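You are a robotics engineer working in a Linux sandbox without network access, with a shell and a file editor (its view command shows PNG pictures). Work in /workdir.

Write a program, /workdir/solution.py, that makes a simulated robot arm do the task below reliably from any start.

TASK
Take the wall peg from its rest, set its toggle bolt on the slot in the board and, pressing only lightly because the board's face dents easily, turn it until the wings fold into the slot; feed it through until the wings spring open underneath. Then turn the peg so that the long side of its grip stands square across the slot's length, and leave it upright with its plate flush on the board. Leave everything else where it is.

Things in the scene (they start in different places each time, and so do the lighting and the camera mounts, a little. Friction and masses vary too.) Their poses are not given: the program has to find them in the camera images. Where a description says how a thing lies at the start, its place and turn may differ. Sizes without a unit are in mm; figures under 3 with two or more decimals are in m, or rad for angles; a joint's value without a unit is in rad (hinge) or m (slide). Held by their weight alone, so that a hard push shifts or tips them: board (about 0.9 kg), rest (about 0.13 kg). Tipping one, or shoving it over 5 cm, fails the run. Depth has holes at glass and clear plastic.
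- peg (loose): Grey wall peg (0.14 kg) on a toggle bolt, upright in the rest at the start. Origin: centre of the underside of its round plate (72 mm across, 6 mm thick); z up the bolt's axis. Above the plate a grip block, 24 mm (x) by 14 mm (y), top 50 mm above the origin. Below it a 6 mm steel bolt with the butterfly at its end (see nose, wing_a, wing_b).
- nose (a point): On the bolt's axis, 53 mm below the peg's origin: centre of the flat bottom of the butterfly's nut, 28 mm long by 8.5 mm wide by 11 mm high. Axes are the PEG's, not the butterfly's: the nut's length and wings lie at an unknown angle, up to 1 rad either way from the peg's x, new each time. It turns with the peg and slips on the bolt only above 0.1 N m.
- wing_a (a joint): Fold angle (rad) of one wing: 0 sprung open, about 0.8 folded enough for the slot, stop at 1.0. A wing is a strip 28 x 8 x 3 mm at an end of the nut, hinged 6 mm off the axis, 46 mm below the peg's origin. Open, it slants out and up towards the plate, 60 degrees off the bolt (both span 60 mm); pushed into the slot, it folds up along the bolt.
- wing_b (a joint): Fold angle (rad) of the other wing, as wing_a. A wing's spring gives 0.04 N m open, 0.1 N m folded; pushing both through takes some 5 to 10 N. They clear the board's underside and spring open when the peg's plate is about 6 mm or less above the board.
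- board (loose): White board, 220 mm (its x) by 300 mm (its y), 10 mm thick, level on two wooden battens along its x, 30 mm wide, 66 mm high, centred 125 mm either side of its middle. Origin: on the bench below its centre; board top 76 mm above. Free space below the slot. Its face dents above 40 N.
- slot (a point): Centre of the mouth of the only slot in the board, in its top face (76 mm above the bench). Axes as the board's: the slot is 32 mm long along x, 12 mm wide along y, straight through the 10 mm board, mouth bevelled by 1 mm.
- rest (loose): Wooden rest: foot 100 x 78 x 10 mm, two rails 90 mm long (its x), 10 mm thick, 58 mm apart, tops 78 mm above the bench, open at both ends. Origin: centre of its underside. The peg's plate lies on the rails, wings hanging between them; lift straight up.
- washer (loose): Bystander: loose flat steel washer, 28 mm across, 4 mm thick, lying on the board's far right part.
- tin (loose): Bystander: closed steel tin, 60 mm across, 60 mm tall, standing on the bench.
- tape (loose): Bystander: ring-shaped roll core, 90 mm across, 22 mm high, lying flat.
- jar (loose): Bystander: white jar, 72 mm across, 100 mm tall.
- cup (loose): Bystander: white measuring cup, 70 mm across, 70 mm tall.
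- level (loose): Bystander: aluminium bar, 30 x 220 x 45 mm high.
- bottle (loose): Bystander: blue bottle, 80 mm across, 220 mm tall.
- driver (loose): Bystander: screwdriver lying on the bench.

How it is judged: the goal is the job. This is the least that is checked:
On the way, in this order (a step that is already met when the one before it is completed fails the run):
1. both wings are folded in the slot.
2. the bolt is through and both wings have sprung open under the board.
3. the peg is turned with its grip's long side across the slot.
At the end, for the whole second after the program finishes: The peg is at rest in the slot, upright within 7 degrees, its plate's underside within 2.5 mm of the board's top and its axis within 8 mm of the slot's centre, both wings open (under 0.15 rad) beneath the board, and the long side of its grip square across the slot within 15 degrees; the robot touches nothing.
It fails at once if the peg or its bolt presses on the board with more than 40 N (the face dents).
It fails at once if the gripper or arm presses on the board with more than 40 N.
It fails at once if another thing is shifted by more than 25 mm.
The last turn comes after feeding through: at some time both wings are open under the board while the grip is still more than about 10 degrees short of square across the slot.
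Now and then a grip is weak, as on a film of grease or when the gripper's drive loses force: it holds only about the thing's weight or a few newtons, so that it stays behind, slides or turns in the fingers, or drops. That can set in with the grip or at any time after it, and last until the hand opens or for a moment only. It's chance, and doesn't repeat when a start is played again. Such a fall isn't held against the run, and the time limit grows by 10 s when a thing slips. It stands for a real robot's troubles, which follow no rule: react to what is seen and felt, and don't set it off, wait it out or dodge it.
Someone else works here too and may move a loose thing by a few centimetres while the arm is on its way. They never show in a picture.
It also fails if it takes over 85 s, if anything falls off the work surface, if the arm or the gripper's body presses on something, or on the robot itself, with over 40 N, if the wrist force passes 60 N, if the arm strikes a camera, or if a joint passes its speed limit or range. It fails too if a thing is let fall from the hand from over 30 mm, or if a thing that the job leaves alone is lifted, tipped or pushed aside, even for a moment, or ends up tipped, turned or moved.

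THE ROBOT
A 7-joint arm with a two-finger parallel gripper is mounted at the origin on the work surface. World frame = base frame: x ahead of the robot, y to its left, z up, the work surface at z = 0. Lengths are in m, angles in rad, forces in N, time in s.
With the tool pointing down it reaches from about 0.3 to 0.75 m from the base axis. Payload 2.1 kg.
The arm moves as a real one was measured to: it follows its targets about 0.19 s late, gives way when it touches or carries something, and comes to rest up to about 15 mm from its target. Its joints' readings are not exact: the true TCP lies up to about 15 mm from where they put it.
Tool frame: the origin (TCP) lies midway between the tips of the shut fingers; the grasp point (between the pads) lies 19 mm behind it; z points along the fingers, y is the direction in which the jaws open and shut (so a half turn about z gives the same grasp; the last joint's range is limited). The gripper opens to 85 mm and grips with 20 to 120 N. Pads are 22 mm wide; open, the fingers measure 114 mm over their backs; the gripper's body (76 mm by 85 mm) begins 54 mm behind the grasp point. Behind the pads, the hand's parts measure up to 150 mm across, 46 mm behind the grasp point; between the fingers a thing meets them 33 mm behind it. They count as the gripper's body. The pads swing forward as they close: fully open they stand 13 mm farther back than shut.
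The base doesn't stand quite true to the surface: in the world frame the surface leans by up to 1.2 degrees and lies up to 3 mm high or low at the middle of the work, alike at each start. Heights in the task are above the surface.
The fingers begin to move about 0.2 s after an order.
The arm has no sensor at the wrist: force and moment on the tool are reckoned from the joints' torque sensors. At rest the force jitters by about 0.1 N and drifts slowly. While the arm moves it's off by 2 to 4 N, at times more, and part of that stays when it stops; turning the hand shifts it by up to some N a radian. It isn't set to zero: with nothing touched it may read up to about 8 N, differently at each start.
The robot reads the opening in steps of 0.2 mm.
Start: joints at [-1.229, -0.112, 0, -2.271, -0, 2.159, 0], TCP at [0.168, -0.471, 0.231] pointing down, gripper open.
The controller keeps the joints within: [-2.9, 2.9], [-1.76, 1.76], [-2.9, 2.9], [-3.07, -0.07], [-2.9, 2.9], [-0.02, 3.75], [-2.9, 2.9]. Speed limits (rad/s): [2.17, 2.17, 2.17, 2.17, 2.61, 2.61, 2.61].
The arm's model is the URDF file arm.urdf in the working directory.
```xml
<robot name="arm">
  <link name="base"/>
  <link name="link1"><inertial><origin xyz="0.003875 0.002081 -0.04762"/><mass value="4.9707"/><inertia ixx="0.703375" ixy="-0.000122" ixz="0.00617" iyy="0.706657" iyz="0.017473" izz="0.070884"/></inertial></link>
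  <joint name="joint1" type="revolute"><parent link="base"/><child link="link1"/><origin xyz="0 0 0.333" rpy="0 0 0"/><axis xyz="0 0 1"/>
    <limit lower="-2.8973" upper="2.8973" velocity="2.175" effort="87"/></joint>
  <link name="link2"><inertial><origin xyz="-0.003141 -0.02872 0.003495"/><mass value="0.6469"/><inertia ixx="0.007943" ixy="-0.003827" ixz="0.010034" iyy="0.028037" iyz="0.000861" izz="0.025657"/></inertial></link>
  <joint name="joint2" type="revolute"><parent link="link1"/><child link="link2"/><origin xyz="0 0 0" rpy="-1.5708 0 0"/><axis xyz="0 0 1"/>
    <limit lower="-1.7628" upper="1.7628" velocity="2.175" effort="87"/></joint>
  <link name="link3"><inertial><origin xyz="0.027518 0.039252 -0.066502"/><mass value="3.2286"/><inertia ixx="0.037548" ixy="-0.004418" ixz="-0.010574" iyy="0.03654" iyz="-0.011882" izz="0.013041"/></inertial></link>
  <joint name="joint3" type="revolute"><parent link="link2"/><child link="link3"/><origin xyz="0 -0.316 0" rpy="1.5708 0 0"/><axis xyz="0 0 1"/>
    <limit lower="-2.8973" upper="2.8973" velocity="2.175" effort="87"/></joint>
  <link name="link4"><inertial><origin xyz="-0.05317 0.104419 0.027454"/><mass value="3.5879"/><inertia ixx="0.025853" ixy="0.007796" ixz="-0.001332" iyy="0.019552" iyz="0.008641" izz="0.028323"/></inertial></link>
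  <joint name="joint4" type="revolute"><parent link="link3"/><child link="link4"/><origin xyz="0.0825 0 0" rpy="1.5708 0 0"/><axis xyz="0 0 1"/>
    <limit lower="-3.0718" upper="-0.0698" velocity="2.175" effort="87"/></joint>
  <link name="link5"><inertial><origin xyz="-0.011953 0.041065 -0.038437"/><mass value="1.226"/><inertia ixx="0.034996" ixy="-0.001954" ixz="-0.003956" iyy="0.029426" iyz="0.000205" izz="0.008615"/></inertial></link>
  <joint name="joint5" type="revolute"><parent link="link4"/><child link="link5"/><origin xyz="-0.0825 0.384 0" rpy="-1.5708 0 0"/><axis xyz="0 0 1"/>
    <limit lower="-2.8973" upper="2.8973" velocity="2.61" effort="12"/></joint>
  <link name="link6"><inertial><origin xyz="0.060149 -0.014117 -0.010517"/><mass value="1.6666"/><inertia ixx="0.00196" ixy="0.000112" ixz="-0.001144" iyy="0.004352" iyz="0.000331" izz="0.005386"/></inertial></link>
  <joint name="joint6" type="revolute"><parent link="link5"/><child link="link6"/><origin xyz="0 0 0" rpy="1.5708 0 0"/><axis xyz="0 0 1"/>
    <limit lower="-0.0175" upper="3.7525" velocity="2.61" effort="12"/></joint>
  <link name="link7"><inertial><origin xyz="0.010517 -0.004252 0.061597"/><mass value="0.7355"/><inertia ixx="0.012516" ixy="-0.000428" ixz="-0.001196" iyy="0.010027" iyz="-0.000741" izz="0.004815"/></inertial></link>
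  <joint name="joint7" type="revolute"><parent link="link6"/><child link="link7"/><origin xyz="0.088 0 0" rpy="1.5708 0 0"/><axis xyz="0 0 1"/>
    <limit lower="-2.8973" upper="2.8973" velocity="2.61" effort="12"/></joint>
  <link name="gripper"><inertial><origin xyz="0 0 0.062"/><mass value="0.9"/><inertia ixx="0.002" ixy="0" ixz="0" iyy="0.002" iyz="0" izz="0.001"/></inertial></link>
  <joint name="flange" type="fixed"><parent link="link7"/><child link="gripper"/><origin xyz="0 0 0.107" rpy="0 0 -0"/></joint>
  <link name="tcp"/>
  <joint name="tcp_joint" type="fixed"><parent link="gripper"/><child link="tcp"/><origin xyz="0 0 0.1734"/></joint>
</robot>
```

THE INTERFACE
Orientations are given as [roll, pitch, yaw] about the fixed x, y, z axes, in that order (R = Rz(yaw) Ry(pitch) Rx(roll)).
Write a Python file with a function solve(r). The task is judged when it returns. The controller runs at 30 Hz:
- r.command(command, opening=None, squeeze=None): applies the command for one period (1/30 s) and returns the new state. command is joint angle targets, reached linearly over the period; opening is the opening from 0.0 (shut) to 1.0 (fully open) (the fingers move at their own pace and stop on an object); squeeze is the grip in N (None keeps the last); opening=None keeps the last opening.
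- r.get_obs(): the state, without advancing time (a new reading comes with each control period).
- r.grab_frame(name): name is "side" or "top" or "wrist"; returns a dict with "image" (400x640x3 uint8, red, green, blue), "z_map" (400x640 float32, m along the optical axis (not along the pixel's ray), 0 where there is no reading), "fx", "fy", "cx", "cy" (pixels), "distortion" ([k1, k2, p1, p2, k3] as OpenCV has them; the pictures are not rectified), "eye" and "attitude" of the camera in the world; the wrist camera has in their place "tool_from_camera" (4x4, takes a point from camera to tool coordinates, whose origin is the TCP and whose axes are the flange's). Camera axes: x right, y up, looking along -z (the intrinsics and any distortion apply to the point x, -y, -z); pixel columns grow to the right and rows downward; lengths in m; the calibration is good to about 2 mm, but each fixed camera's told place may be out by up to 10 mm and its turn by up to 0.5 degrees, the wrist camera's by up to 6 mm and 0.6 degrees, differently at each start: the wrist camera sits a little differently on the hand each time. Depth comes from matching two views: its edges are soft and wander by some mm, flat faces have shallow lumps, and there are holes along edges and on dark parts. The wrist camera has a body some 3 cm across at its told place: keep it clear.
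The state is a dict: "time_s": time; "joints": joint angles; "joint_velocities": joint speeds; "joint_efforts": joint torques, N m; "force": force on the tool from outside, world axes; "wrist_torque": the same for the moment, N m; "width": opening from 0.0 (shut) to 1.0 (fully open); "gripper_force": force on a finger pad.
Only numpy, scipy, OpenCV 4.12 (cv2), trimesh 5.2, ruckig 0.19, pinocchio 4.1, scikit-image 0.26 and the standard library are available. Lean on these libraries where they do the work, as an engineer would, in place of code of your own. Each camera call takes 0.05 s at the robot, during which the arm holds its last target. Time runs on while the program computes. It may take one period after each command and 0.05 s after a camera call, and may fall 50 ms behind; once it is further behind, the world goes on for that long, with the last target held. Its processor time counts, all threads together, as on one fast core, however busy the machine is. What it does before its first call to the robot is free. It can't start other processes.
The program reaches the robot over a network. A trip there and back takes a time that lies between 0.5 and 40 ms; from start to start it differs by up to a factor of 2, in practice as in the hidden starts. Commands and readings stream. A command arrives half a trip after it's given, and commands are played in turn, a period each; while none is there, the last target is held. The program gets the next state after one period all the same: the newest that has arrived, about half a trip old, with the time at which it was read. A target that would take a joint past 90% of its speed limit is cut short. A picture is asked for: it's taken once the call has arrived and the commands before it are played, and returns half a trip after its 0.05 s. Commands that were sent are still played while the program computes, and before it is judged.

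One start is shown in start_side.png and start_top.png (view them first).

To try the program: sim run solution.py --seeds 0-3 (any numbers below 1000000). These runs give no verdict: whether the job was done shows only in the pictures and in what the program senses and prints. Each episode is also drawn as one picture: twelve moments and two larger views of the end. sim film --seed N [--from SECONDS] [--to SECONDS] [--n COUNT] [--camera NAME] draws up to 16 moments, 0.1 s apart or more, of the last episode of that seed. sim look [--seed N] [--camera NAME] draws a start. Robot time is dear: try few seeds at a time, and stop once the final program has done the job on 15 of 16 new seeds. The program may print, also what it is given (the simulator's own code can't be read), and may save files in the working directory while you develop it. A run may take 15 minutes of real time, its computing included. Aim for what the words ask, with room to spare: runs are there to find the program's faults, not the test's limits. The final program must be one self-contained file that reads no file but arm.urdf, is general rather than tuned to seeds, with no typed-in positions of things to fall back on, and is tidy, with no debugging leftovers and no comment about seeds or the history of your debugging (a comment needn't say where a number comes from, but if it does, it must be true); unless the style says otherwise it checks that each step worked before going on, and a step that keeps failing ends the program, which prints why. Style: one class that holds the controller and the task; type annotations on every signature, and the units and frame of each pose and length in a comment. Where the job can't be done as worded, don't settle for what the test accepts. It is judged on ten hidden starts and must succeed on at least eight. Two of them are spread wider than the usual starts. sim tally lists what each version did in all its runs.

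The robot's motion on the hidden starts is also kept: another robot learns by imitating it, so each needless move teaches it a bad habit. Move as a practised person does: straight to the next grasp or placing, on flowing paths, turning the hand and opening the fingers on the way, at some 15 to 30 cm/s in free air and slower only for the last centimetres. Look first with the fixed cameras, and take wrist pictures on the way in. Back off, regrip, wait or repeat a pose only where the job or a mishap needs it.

View /workdir/start_side.png

View /workdir/start_top.png

```bash
cd /workdir; ls -la; sim --help; sim run --help; sim film --help; sim look --help; nproc; python -V
```

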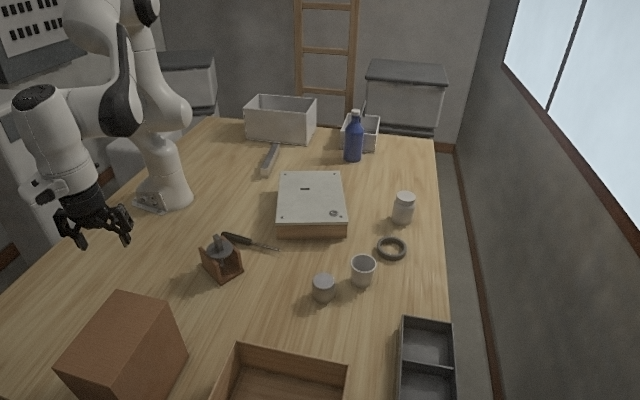

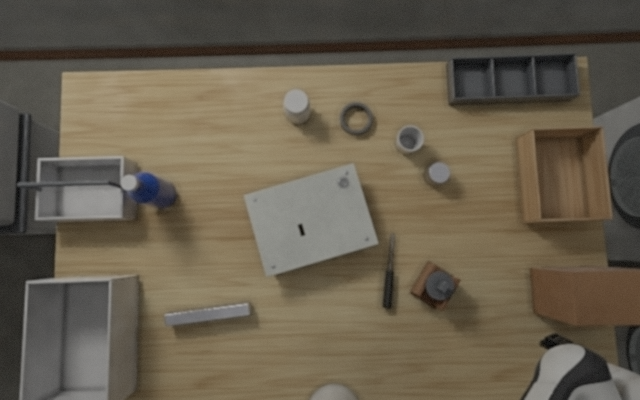

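```text
total 648
drwxr-xr-x  3 agent agent   4096 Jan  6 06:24 .
drwxr-xr-x 23 root  root    4096 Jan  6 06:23 ..
-rw-r--r--  1 agent agent   3563 Jan  1  1970 arm.urdf
drwxr-xr-x  2 agent agent   4096 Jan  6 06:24 pics
-rw-r--r--  1 agent agent 332946 Jan  1  1970 start_side.png
-rw-r--r--  1 agent agent 307584 Jan  1  1970 start_top.png
usage: sim [-h] {run,look,film,tally} ...

positional arguments:
  {run,look,film,tally}

options:
  -h, --help            show this help message and exit
usage: sim run [-h] [--seeds SEEDS] [--film] program

positional arguments:
  program

options:
  -h, --help     show this help message and exit
  --seeds SEEDS
  --film
usage: sim film [-h] [--seed SEED] [--from START] [--to STOP] [--n N]
                [--camera CAMERA]

options:
  -h, --help       show this help message and exit
  --seed SEED
  --from START
  --to STOP
  --n N
  --camera CAMERA
usage: sim look [-h] [--seed SEED] [--camera CAMERA]

options:
  -h, --help       show this help message and exit
  --seed SEED
  --camera CAMERA
4
Python 3.13.15
```

```bash
cd /workdir; mkdir -p dev; cat > dev/cap.py <<'E'
import pickle, numpy as np, time
def solve(r):
    o=r.get_obs(); print(o)
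    d={n:r.grab_frame(n) for n in ("side","top","wrist")}
    d['obs']=o
    for n in ("side","top","wrist"):
        print(n,{k:v for k,v in d[n].items() if k not in('image','z_map')})
    print(r.get_obs()['time_s'])
    pickle.dump(d,open('/workdir/dev/cap_%d.pkl'%(time.time()*1000%1e8),'wb'))
E
sim run dev/cap.py --seeds 0-3; ls dev pics; sim look --seed 1 --camera wrist
```

```text
seed 0: ran (1.52 s)
  peaks (forces smoothed over 0.04 s; joint_speed as a share of its limit): {'wrist_N': 0.08, 'joint_speed': 0.0}
  printed:
    {'time_s': 0.0, 'joints': array([-1.22900066e+00, -1.12716711e-01,  5.61378928e-04, -2.27018781e+00,
           -1.78321910e-07,  2.15946713e+00,  3.51817096e-05]), 'joint_velocities': array([-1.94339228e-03, -1.24658530e-03, -1.58419058e-03,  2.13896135e-04,
            9.93310852e-04,  2.93246773e-03,  9.86919953e-05]), 'joint_efforts': array([ -2.23503924, -28.6482942 ,  -2.38493922,  25.55552796,
             0.21318819,   3.4675564 ,   0.1493105 ]), 'force': array([ 2.64633384,  3.24124877, -5.31139722]), 'wrist_torque': array([ 0.50944644, -0.19720128,  0.13136928]), 'gripper_force': 0.0, 'width': 0.9992740046838406}
    side {'fx': 352.3437464908768, 'fy': 352.3437464908768, 'cx': 318.8013875268303, 'cy': 201.36436216271818, 'distortion': array([-0.07999077,  0.        ,  0.        ,  0.        ,  0.        ]), 'eye': array([ 0.71633978, -0.91191644,  0.71105247]), 'attitude': array([ 0.97852329, -0.01431516,  0.19112795])}
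    top {'fx': 442.6287082131537, 'fy': 442.6287082131537, 'cx': 316.950706852315, 'cy': 198.09472664675985, 'distortion': array([0.02521016, 0.        , 0.        , 0.        , 0.        ]), 'eye': array([0.42011492, 0.01021891, 1.21124582]), 'attitude': array([ 0.11253327,  0.00435295, -1.58097079])}
    wrist {'fx': 333.51358091075866, 'fy': 333.51358091075866, 'cx': 316.3710782905553, 'cy': 197.65498634339102, 'distortion': array([-0.07024608,  0.        ,  0.        ,  0.        ,  0.        ]), 'tool_from_camera': array([[ 2.71240880e-04, -9.44968311e-01, -3.27161760e-01,
            -8.48471739e-02],
           [-9.99999151e-01, -6.73232622e-04,  1.11548135e-03,
             7.39542223e-03],
           [-1.27435050e-03,  3.27161180e-01, -9.44967692e-01,
            -1.42630415e-01],
           [ 0.00000000e+00,  0.00000000e+00,  0.00000000e+00,
             1.00000000e+00]])}
    0.2167
seed 1: ran (1.57 s)
  peaks (forces smoothed over 0.04 s; joint_speed as a share of its limit): {'wrist_N': 0.08, 'joint_speed': 0.0}
  printed:
    {'time_s': 0.0, 'joints': array([-1.22897810e+00, -1.12696034e-01,  5.29913788e-04, -2.27021027e+00,
            6.19525207e-06,  2.15952681e+00, -9.41433459e-06]), 'joint_velocities': array([-0.00167056, -0.00055369,  0.00197544,  0.00182796,  0.00122751,
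            0.00151625,  0.00063322]), 'joint_efforts': array([ 4.69006956e-01, -2.67275604e+01,  3.04068667e-01,  2.17875339e+01,
            6.36243227e-01,  2.03078536e+00, -1.03114351e-02]), 'force': array([-0.02705306, -4.40544028, -1.40510812]), 'wrist_torque': array([-0.00037657, -0.00416368, -0.02020496]), 'gripper_force': 0.0, 'width': 0.9992740046838406}
    side {'fx': 352.3437464908768, 'fy': 352.3437464908768, 'cx': 318.8013875268303, 'cy': 201.36436216271818, 'distortion': array([-0.07999077,  0.        ,  0.        ,  0.        ,  0.        ]), 'eye': array([ 0.71590687, -0.89809229,  0.72603129]), 'attitude': array([0.96276467, 0.01638631, 0.16930383])}
    top {'fx': 442.6287082131537, 'fy': 442.6287082131537, 'cx': 316.950706852315, 'cy': 198.09472664675985, 'distortion': array([0.02521016, 0.        , 0.        , 0.        , 0.        ]), 'eye': array([0.39752904, 0.0221952 , 1.22903325]), 'attitude': array([ 0.1221451 ,  0.01178978, -1.59066365])}
    wrist {'fx': 333.51358091075866, 'fy': 333.51358091075866, 'cx': 316.3710782905553, 'cy': 197.65498634339102, 'distortion': array([-0.07024608,  0.        ,  0.        ,  0.        ,  0.        ]), 'tool_from_camera': array([[ 2.71240880e-04, -9.44968311e-01, -3.27161760e-01,
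            -8.48474330e-02],
           [-9.99999151e-01, -6.73232622e-04,  1.11548135e-03,
             7.39506867e-03],
           [-1.27435050e-03,  3.27161180e-01, -9.44967692e-01,
            -1.42633989e-01],
           [ 0.00000000e+00,  0.00000000e+00,  0.00000000e+00,
             1.00000000e+00]])}
    0.25
seed 2: ran (1.53 s)
  peaks (forces smoothed over 0.04 s; joint_speed as a share of its limit): {'wrist_N': 0.08, 'joint_speed': 0.0}
  printed:
    {'time_s': 0.0, 'joints': array([-1.22894773e+00, -1.12695261e-01,  5.44424950e-04, -2.27018991e+00,
           -1.83519947e-05,  2.15954491e+00,  5.62209173e-06]), 'joint_velocities': array([ 1.08542174e-03,  1.90725346e-04,  1.07910854e-03, -1.14629808e-03,
            9.97190640e-04,  5.64259544e-04,  5.64861977e-05]), 'joint_efforts': array([ -0.14654025, -28.21064178,  -0.27744232,  24.27842189,
             0.29059385,   2.72012042,   0.04795408]), 'force': array([-0.21435454, -0.5972023 , -4.90817759]), 'wrist_torque': array([ 0.12269276, -0.36624349,  0.03640662]), 'gripper_force': 0.0, 'width': 0.9992740046838406}
    side {'fx': 352.3437464908768, 'fy': 352.3437464908768, 'cx': 318.8013875268303, 'cy': 201.36436216271818, 'distortion': array([-0.07999077,  0.        ,  0.        ,  0.        ,  0.        ]), 'eye': array([ 0.71311965, -0.89183066,  0.74851297]), 'attitude': array([ 0.936102  , -0.02326446,  0.18379279])}
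    top {'fx': 442.6287082131537, 'fy': 442.6287082131537, 'cx': 316.950706852315, 'cy': 198.09472664675985, 'distortion': array([0.02521016, 0.        , 0.        , 0.        , 0.        ]), 'eye': array([0.41239147, 0.03717876, 1.23901194]), 'attitude': array([ 0.11919225, -0.01948079, -1.55706765])}
    wrist {'fx': 333.51358091075866, 'fy': 333.51358091075866, 'cx': 316.3710782905553, 'cy': 197.65498634339102, 'distortion': array([-0.07024608,  0.        ,  0.        ,  0.        ,  0.        ]), 'tool_from_camera': array([[ 2.71240880e-04, -9.44968311e-01, -3.27161760e-01,
            -8.48437452e-02],
           [-9.99999151e-01, -6.73232622e-04,  1.11548135e-03,
             7.39696349e-03],
           [-1.27435050e-03,  3.27161180e-01, -9.44967692e-01,
            -1.42637311e-01],
           [ 0.00000000e+00,  0.00000000e+00,  0.00000000e+00,
             1.00000000e+00]])}
    0.225
seed 3: ran (1.52 s)
  peaks (forces smoothed over 0.04 s; joint_speed as a share of its limit): {'wrist_N': 0.08, 'joint_speed': 0.0}
  printed:
    {'time_s': 0.0, 'joints': array([-1.22896961e+00, -1.12699321e-01,  5.21889854e-04, -2.27019248e+00,
            3.65617212e-05,  2.15951492e+00,  1.27366285e-05]), 'joint_velocities': array([ 1.11523242e-04,  5.58954346e-04, -4.07199381e-04, -7.11891517e-04,
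            9.32690892e-05, -1.03518592e-03, -1.86822636e-04]), 'joint_efforts': array([ -1.43858233, -24.71110271,  -1.61407905,  21.30518126,
             0.43731363,   2.14180972,   0.09489528]), 'force': array([1.92982668, 0.86556163, 1.88601144]), 'wrist_torque': array([-0.0214992 , -0.14066427,  0.07360996]), 'gripper_force': 0.0, 'width': 0.9992740046838406}
    side {'fx': 352.3437464908768, 'fy': 352.3437464908768, 'cx': 318.8013875268303, 'cy': 201.36436216271818, 'distortion': array([-0.07999077,  0.        ,  0.        ,  0.        ,  0.        ]), 'eye': array([ 0.69577764, -0.88424303,  0.71364661]), 'attitude': array([ 0.96410375, -0.01653835,  0.18630305])}
    top {'fx': 442.6287082131537, 'fy': 442.6287082131537, 'cx': 316.950706852315, 'cy': 198.09472664675985, 'distortion': array([0.02521016, 0.        , 0.        , 0.        , 0.        ]), 'eye': array([0.42495528, 0.02062915, 1.23907342]), 'attitude': array([ 0.08760204,  0.01181464, -1.54721416])}
    wrist {'fx': 333.51358091075866, 'fy': 333.51358091075866, 'cx': 316.3710782905553, 'cy': 197.65498634339102, 'distortion': array([-0.07024608,  0.        ,  0.        ,  0.        ,  0.        ]), 'tool_from_camera': array([[ 2.71240880e-04, -9.44968311e-01, -3.27161760e-01,
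            -8.48458678e-02],
           [-9.99999151e-01, -6.73232622e-04,  1.11548135e-03,
             7.39603196e-03],
           [-1.27435050e-03,  3.27161180e-01, -9.44967692e-01,
            -1.42632876e-01],
           [ 0.00000000e+00,  0.00000000e+00,  0.00000000e+00,
             1.00000000e+00]])}
    0.2167
4 run
dev:
cap.py
cap_16663768.pkl
cap_16663771.pkl
cap_16663817.pkl
cap_16663825.pkl

pics:
picture: /workdir/pics/look_1.png
```

```bash
cd /workdir; cat > dev/v.py <<'E'
import pickle,glob,cv2,numpy as np
from scipy.spatial.transform import Rotation as Rot
rows=[]
for f in sorted(glob.glob('dev/cap_*.pkl')):
    d=pickle.load(open(f,'rb')); t=d['top']
    print(f,t['eye'])
    v,u=np.mgrid[:400,:640]
    K=np.array([[t['fx'],0,t['cx']],[0,t['fy'],t['cy']],[0,0,1]])
    n=cv2.undistortPoints(np.stack([u,v],-1).reshape(-1,1,2).astype(float),K,t['distortion']).reshape(400,640,2)
    z=t['z_map'];P=np.stack([n[...,0]*z,-n[...,1]*z,-z],-1)@Rot.from_euler('xyz',t['attitude']).as_matrix().T+t['eye']
    h=cv2.applyColorMap(np.clip((P[...,2]+.02)/.17*255,0,255).astype('u1'),cv2.COLORMAP_TURBO);h[z==0]=0
    rows.append(np.hstack([t['image'][...,::-1],h]))
cv2.imwrite('dev/a.png',np.vstack(rows))
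E
python dev/v.py
```

View /workdir/dev/a.png

View /workdir/pics/look_1.png

```text
dev/cap_16663768.pkl [0.42011492 0.01021891 1.21124582]
dev/cap_16663771.pkl [0.42495528 0.02062915 1.23907342]
dev/cap_16663817.pkl [0.39752904 0.0221952  1.22903325]
dev/cap_16663825.pkl [0.41239147 0.03717876 1.23901194]
```

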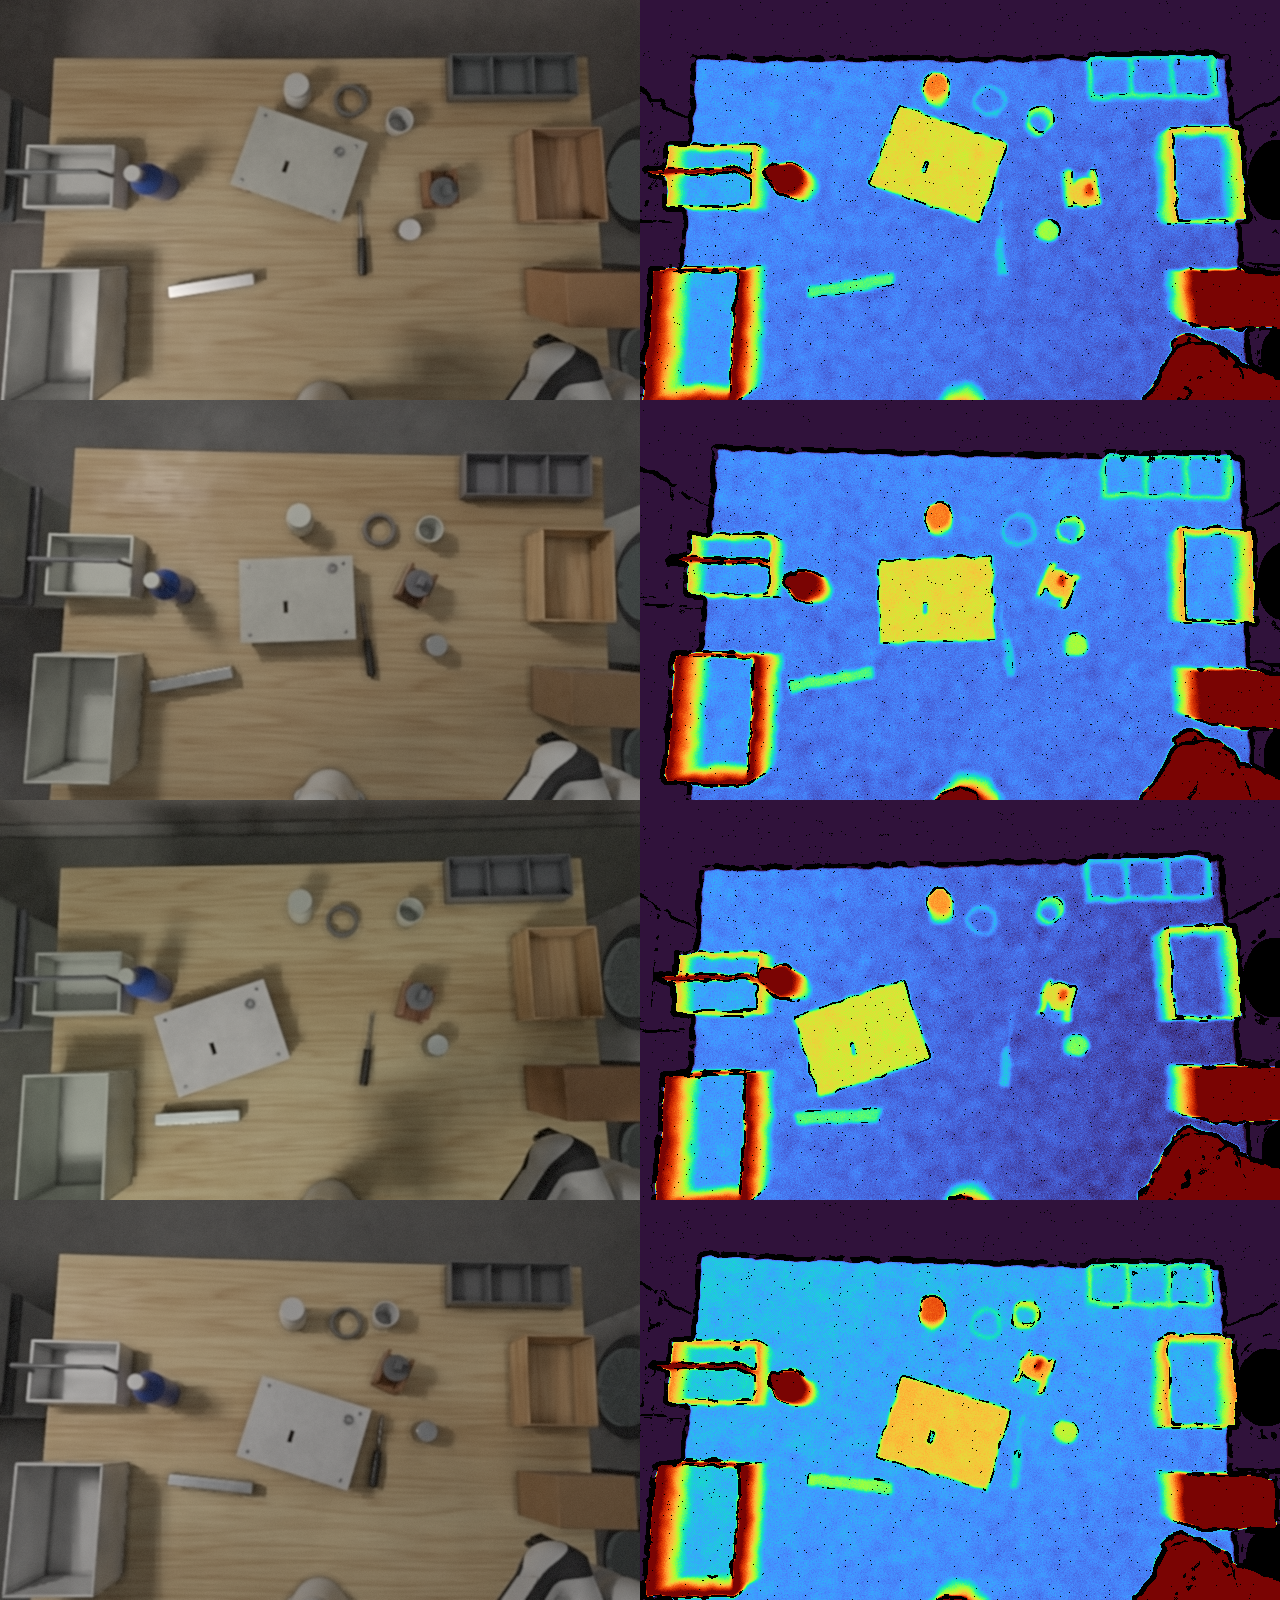

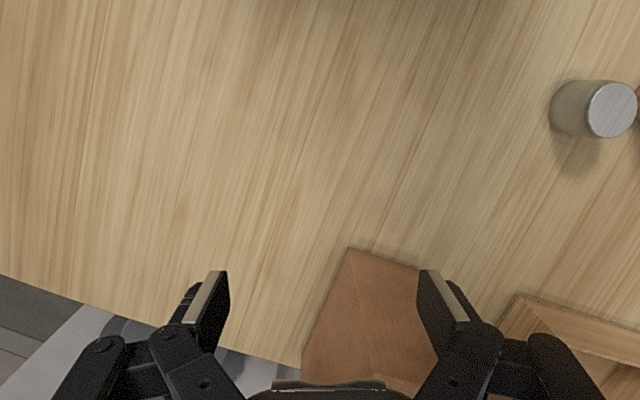

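```bash
cd /workdir; cat > dev/lib.py <<'E'
import pickle,glob,cv2,numpy as np, pinocchio as pin
from scipy.spatial.transform import Rotation as Rot
from scipy import ndimage as ndi
M=pin.buildModelFromUrdf('/workdir/arm.urdf');D=M.createData();F=M.getFrameId('tcp')
def fk(q):
    pin.framesForwardKinematics(M,D,np.asarray(q,float));return D.oMf[F].homogeneous.copy()
def jac(q): return pin.computeFrameJacobian(M,D,np.asarray(q,float),F,pin.LOCAL_WORLD_ALIGNED).copy()
def ik(T,q):
    q=q.copy()
    for i in range(20):
        C=fk(q);e=np.r_[T[:3,3]-C[:3,3],pin.log3(T[:3,:3]@C[:3,:3].T)]
        if np.abs(e).max()<1e-6:break
        J=jac(q)[:,[0,1,3,4,5,6]];q[[0,1,3,4,5,6]]+=np.linalg.solve(J,e)
    return q
def pose(p,yaw):
    T=np.eye(4);T[:3,:3]=Rot.from_euler('xyz',[np.pi,0,yaw]).as_matrix();T[:3,3]=p;return T
def rays(t):
    v,u=np.mgrid[:400,:640]
    K=np.array([[t['fx'],0,t['cx']],[0,t['fy'],t['cy']],[0,0,1]])
    n=cv2.undistortPoints(np.stack([u,v],-1).reshape(-1,1,2).astype(float),K,t['distortion']).reshape(400,640,2)
    return np.stack([n[...,0],-n[...,1],-np.ones((400,640))],-1)
def cloud(t,T=None):
    if T is None:
        T=np.eye(4);T[:3,:3]=Rot.from_euler('xyz',t['attitude']).as_matrix();T[:3,3]=t['eye']
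    return (rays(t)*t['z_map'][...,None])@T[:3,:3].T+T[:3,3]
def survey(t):
    P=cloud(t);ok=(t['z_map']>0)&(P[...,0]>.2)&(P[...,0]<.85)&(abs(P[...,1])<.55)
    Q=P[ok&(abs(P[...,2])<.04)][::5];k=np.ones(len(Q),bool)
    for tol in(.015,.008,.005,.005):
        c=np.linalg.lstsq(np.c_[Q[k,:2],np.ones(k.sum())],Q[k,2],rcond=None)[0];k=abs(Q[:,2]-Q[:,:2]@c[:2]-c[2])<tol
    h=P[...,2]-P[...,:2]@c[:2]-c[2]
    lab,n=ndi.label(ok&(abs(h-.076)<.01));b=lab==1+np.argmax(np.bincount(lab.ravel())[1:])
    rect=cv2.minAreaRect((P[b][:,:2]*1000).astype('f4'))
    g=t['image'].mean(2);inner=ndi.binary_erosion(ndi.binary_fill_holes(b),iterations=4)
    s=ndi.gaussian_filter(g,1.5);s[~inner]=255;v,u=np.unravel_index(s.argmin(),s.shape)
    R=Rot.from_euler('xyz',t['attitude']).as_matrix();d=R@rays(t)[v,u];slot=t['eye']+d*(np.median(P[b][:,2])-t['eye'][2])/d[2]
    lab,n=ndi.label(ok&(h>.103)&(h<.14));best=[]
    for i in range(1,n+1):
        m=lab==i;cc=P[m].mean(0);r=np.linalg.norm(P[...,:2]-cc[:2],axis=-1)
        ring=ok&(r>.02)&(r<.032)
        if ring.sum()>20:best.append((np.median(abs(h[ring]-.084)),m.sum(),cc,h[m].max()))
    best.sort(key=lambda x:x[0])
    return c,rect,slot,best
if __name__=='__main__':
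    for f in sorted(glob.glob('dev/cap_*.pkl')):
        d=pickle.load(open(f,'rb'));c,rect,slot,best=survey(d['top']);print(c,rect,slot,best[:3],sep='\n');print()
    print(fk(d['obs']['joints']))
    ims=[pickle.load(open(f,'rb'))['wrist'] for f in sorted(glob.glob('dev/cap_*.pkl'))]
    rows=[]
    for w in ims:
        z=cv2.applyColorMap(np.clip((w['z_map']-.08)/.12*255,0,255).astype('u1'),cv2.COLORMAP_TURBO)
        rows.append(cv2.resize(np.hstack([w['image'][240:,130:520,::-1],z[240:,130:520]]),None,fx=2,fy=2,interpolation=cv2.INTER_CUBIC))
    cv2.imwrite('dev/a.png',np.vstack(rows))
E
python dev/lib.py
```

View /workdir/dev/a.png

```text
[0.00667679 0.00773029 0.00183654]
((641.1497802734375, 61.67444610595703), (298.405029296875, 219.59326171875), 69.62818145751953)
[0.62965525 0.09570638 0.08194886]
[(np.float64(0.0020811871828991524), np.int64(92), array([ 0.56088068, -0.31262733,  0.11813719]), np.float64(0.12636856645745095)), (np.float64(0.011976409080883536), np.int64(2), array([0.84141457, 0.06971251, 0.11208714]), np.float64(0.10422769264657729)), (np.float64(0.01367362174059885), np.int64(2), array([0.84852891, 0.06699031, 0.11421129]), np.float64(0.10642969025503574))]

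[0.00592745 0.00028029 0.00376783]
((524.5684204101562, 92.51095581054688), (218.0849151611328, 301.24530029296875), 3.1783878803253174)
[0.50614106 0.12000815 0.08241351]
[(np.float64(0.0032488278150672664), np.int64(68), array([ 0.57279089, -0.22614577,  0.1230162 ]), np.float64(0.12750201012630832)), (np.float64(0.015660892936000197), np.int64(1), array([0.73612635, 0.10089237, 0.11259201]), np.float64(0.10443254814915363)), (np.float64(0.01579641496805137), np.int64(1), array([0.76025539, 0.0885503 , 0.11249255]), np.float64(0.10419352686415366))]

[ 0.00465128  0.01400362 -0.00181848]
((442.59918212890625, 284.62274169921875), (214.74171447753906, 298.5245361328125), 18.200054168701172)
[0.41217106 0.3041658  0.07898979]
[(np.float64(0.002674934746394547), np.int64(80), array([ 0.5386136 , -0.23463254,  0.1124701 ]), np.float64(0.12787934094842437)), (np.float64(0.012865844751287644), np.int64(1), array([0.8062786 , 0.07441282, 0.10785321]), np.float64(0.10487941978041058)), (np.float64(0.013379590743018241), np.int64(1), array([0.81190868, 0.07697368, 0.10747805]), np.float64(0.1044422087462157))]

[0.01170865 0.00700688 0.00927992]
((460.6457214355469, 50.219017028808594), (296.1968994140625, 215.0520782470703), 73.591796875)
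[0.447965   0.08493905 0.08993071]
[(np.float64(0.004608992037797577), np.int64(59), array([ 0.63472979, -0.18916296,  0.13164507]), np.float64(0.1276220053254991)), (np.float64(0.007198096038745605), np.int64(1), array([ 0.63855955, -0.18283655,  0.11934308]), np.float64(0.10386760132476339)), (np.float64(0.013350938508409724), np.int64(1), array([0.78357256, 0.08536108, 0.12322876]), np.float64(0.10417614934295141))]

[[ 3.35743402e-01 -9.41953279e-01  6.23176332e-04  1.68023171e-01]
 [-9.41951254e-01 -3.35743973e-01 -1.95446215e-03 -4.71424965e-01]
 [ 2.05023973e-03  6.91960419e-05 -9.99997896e-01  2.32169994e-01]
 [ 0.00000000e+00  0.00000000e+00  0.00000000e+00  1.00000000e+00]]
```

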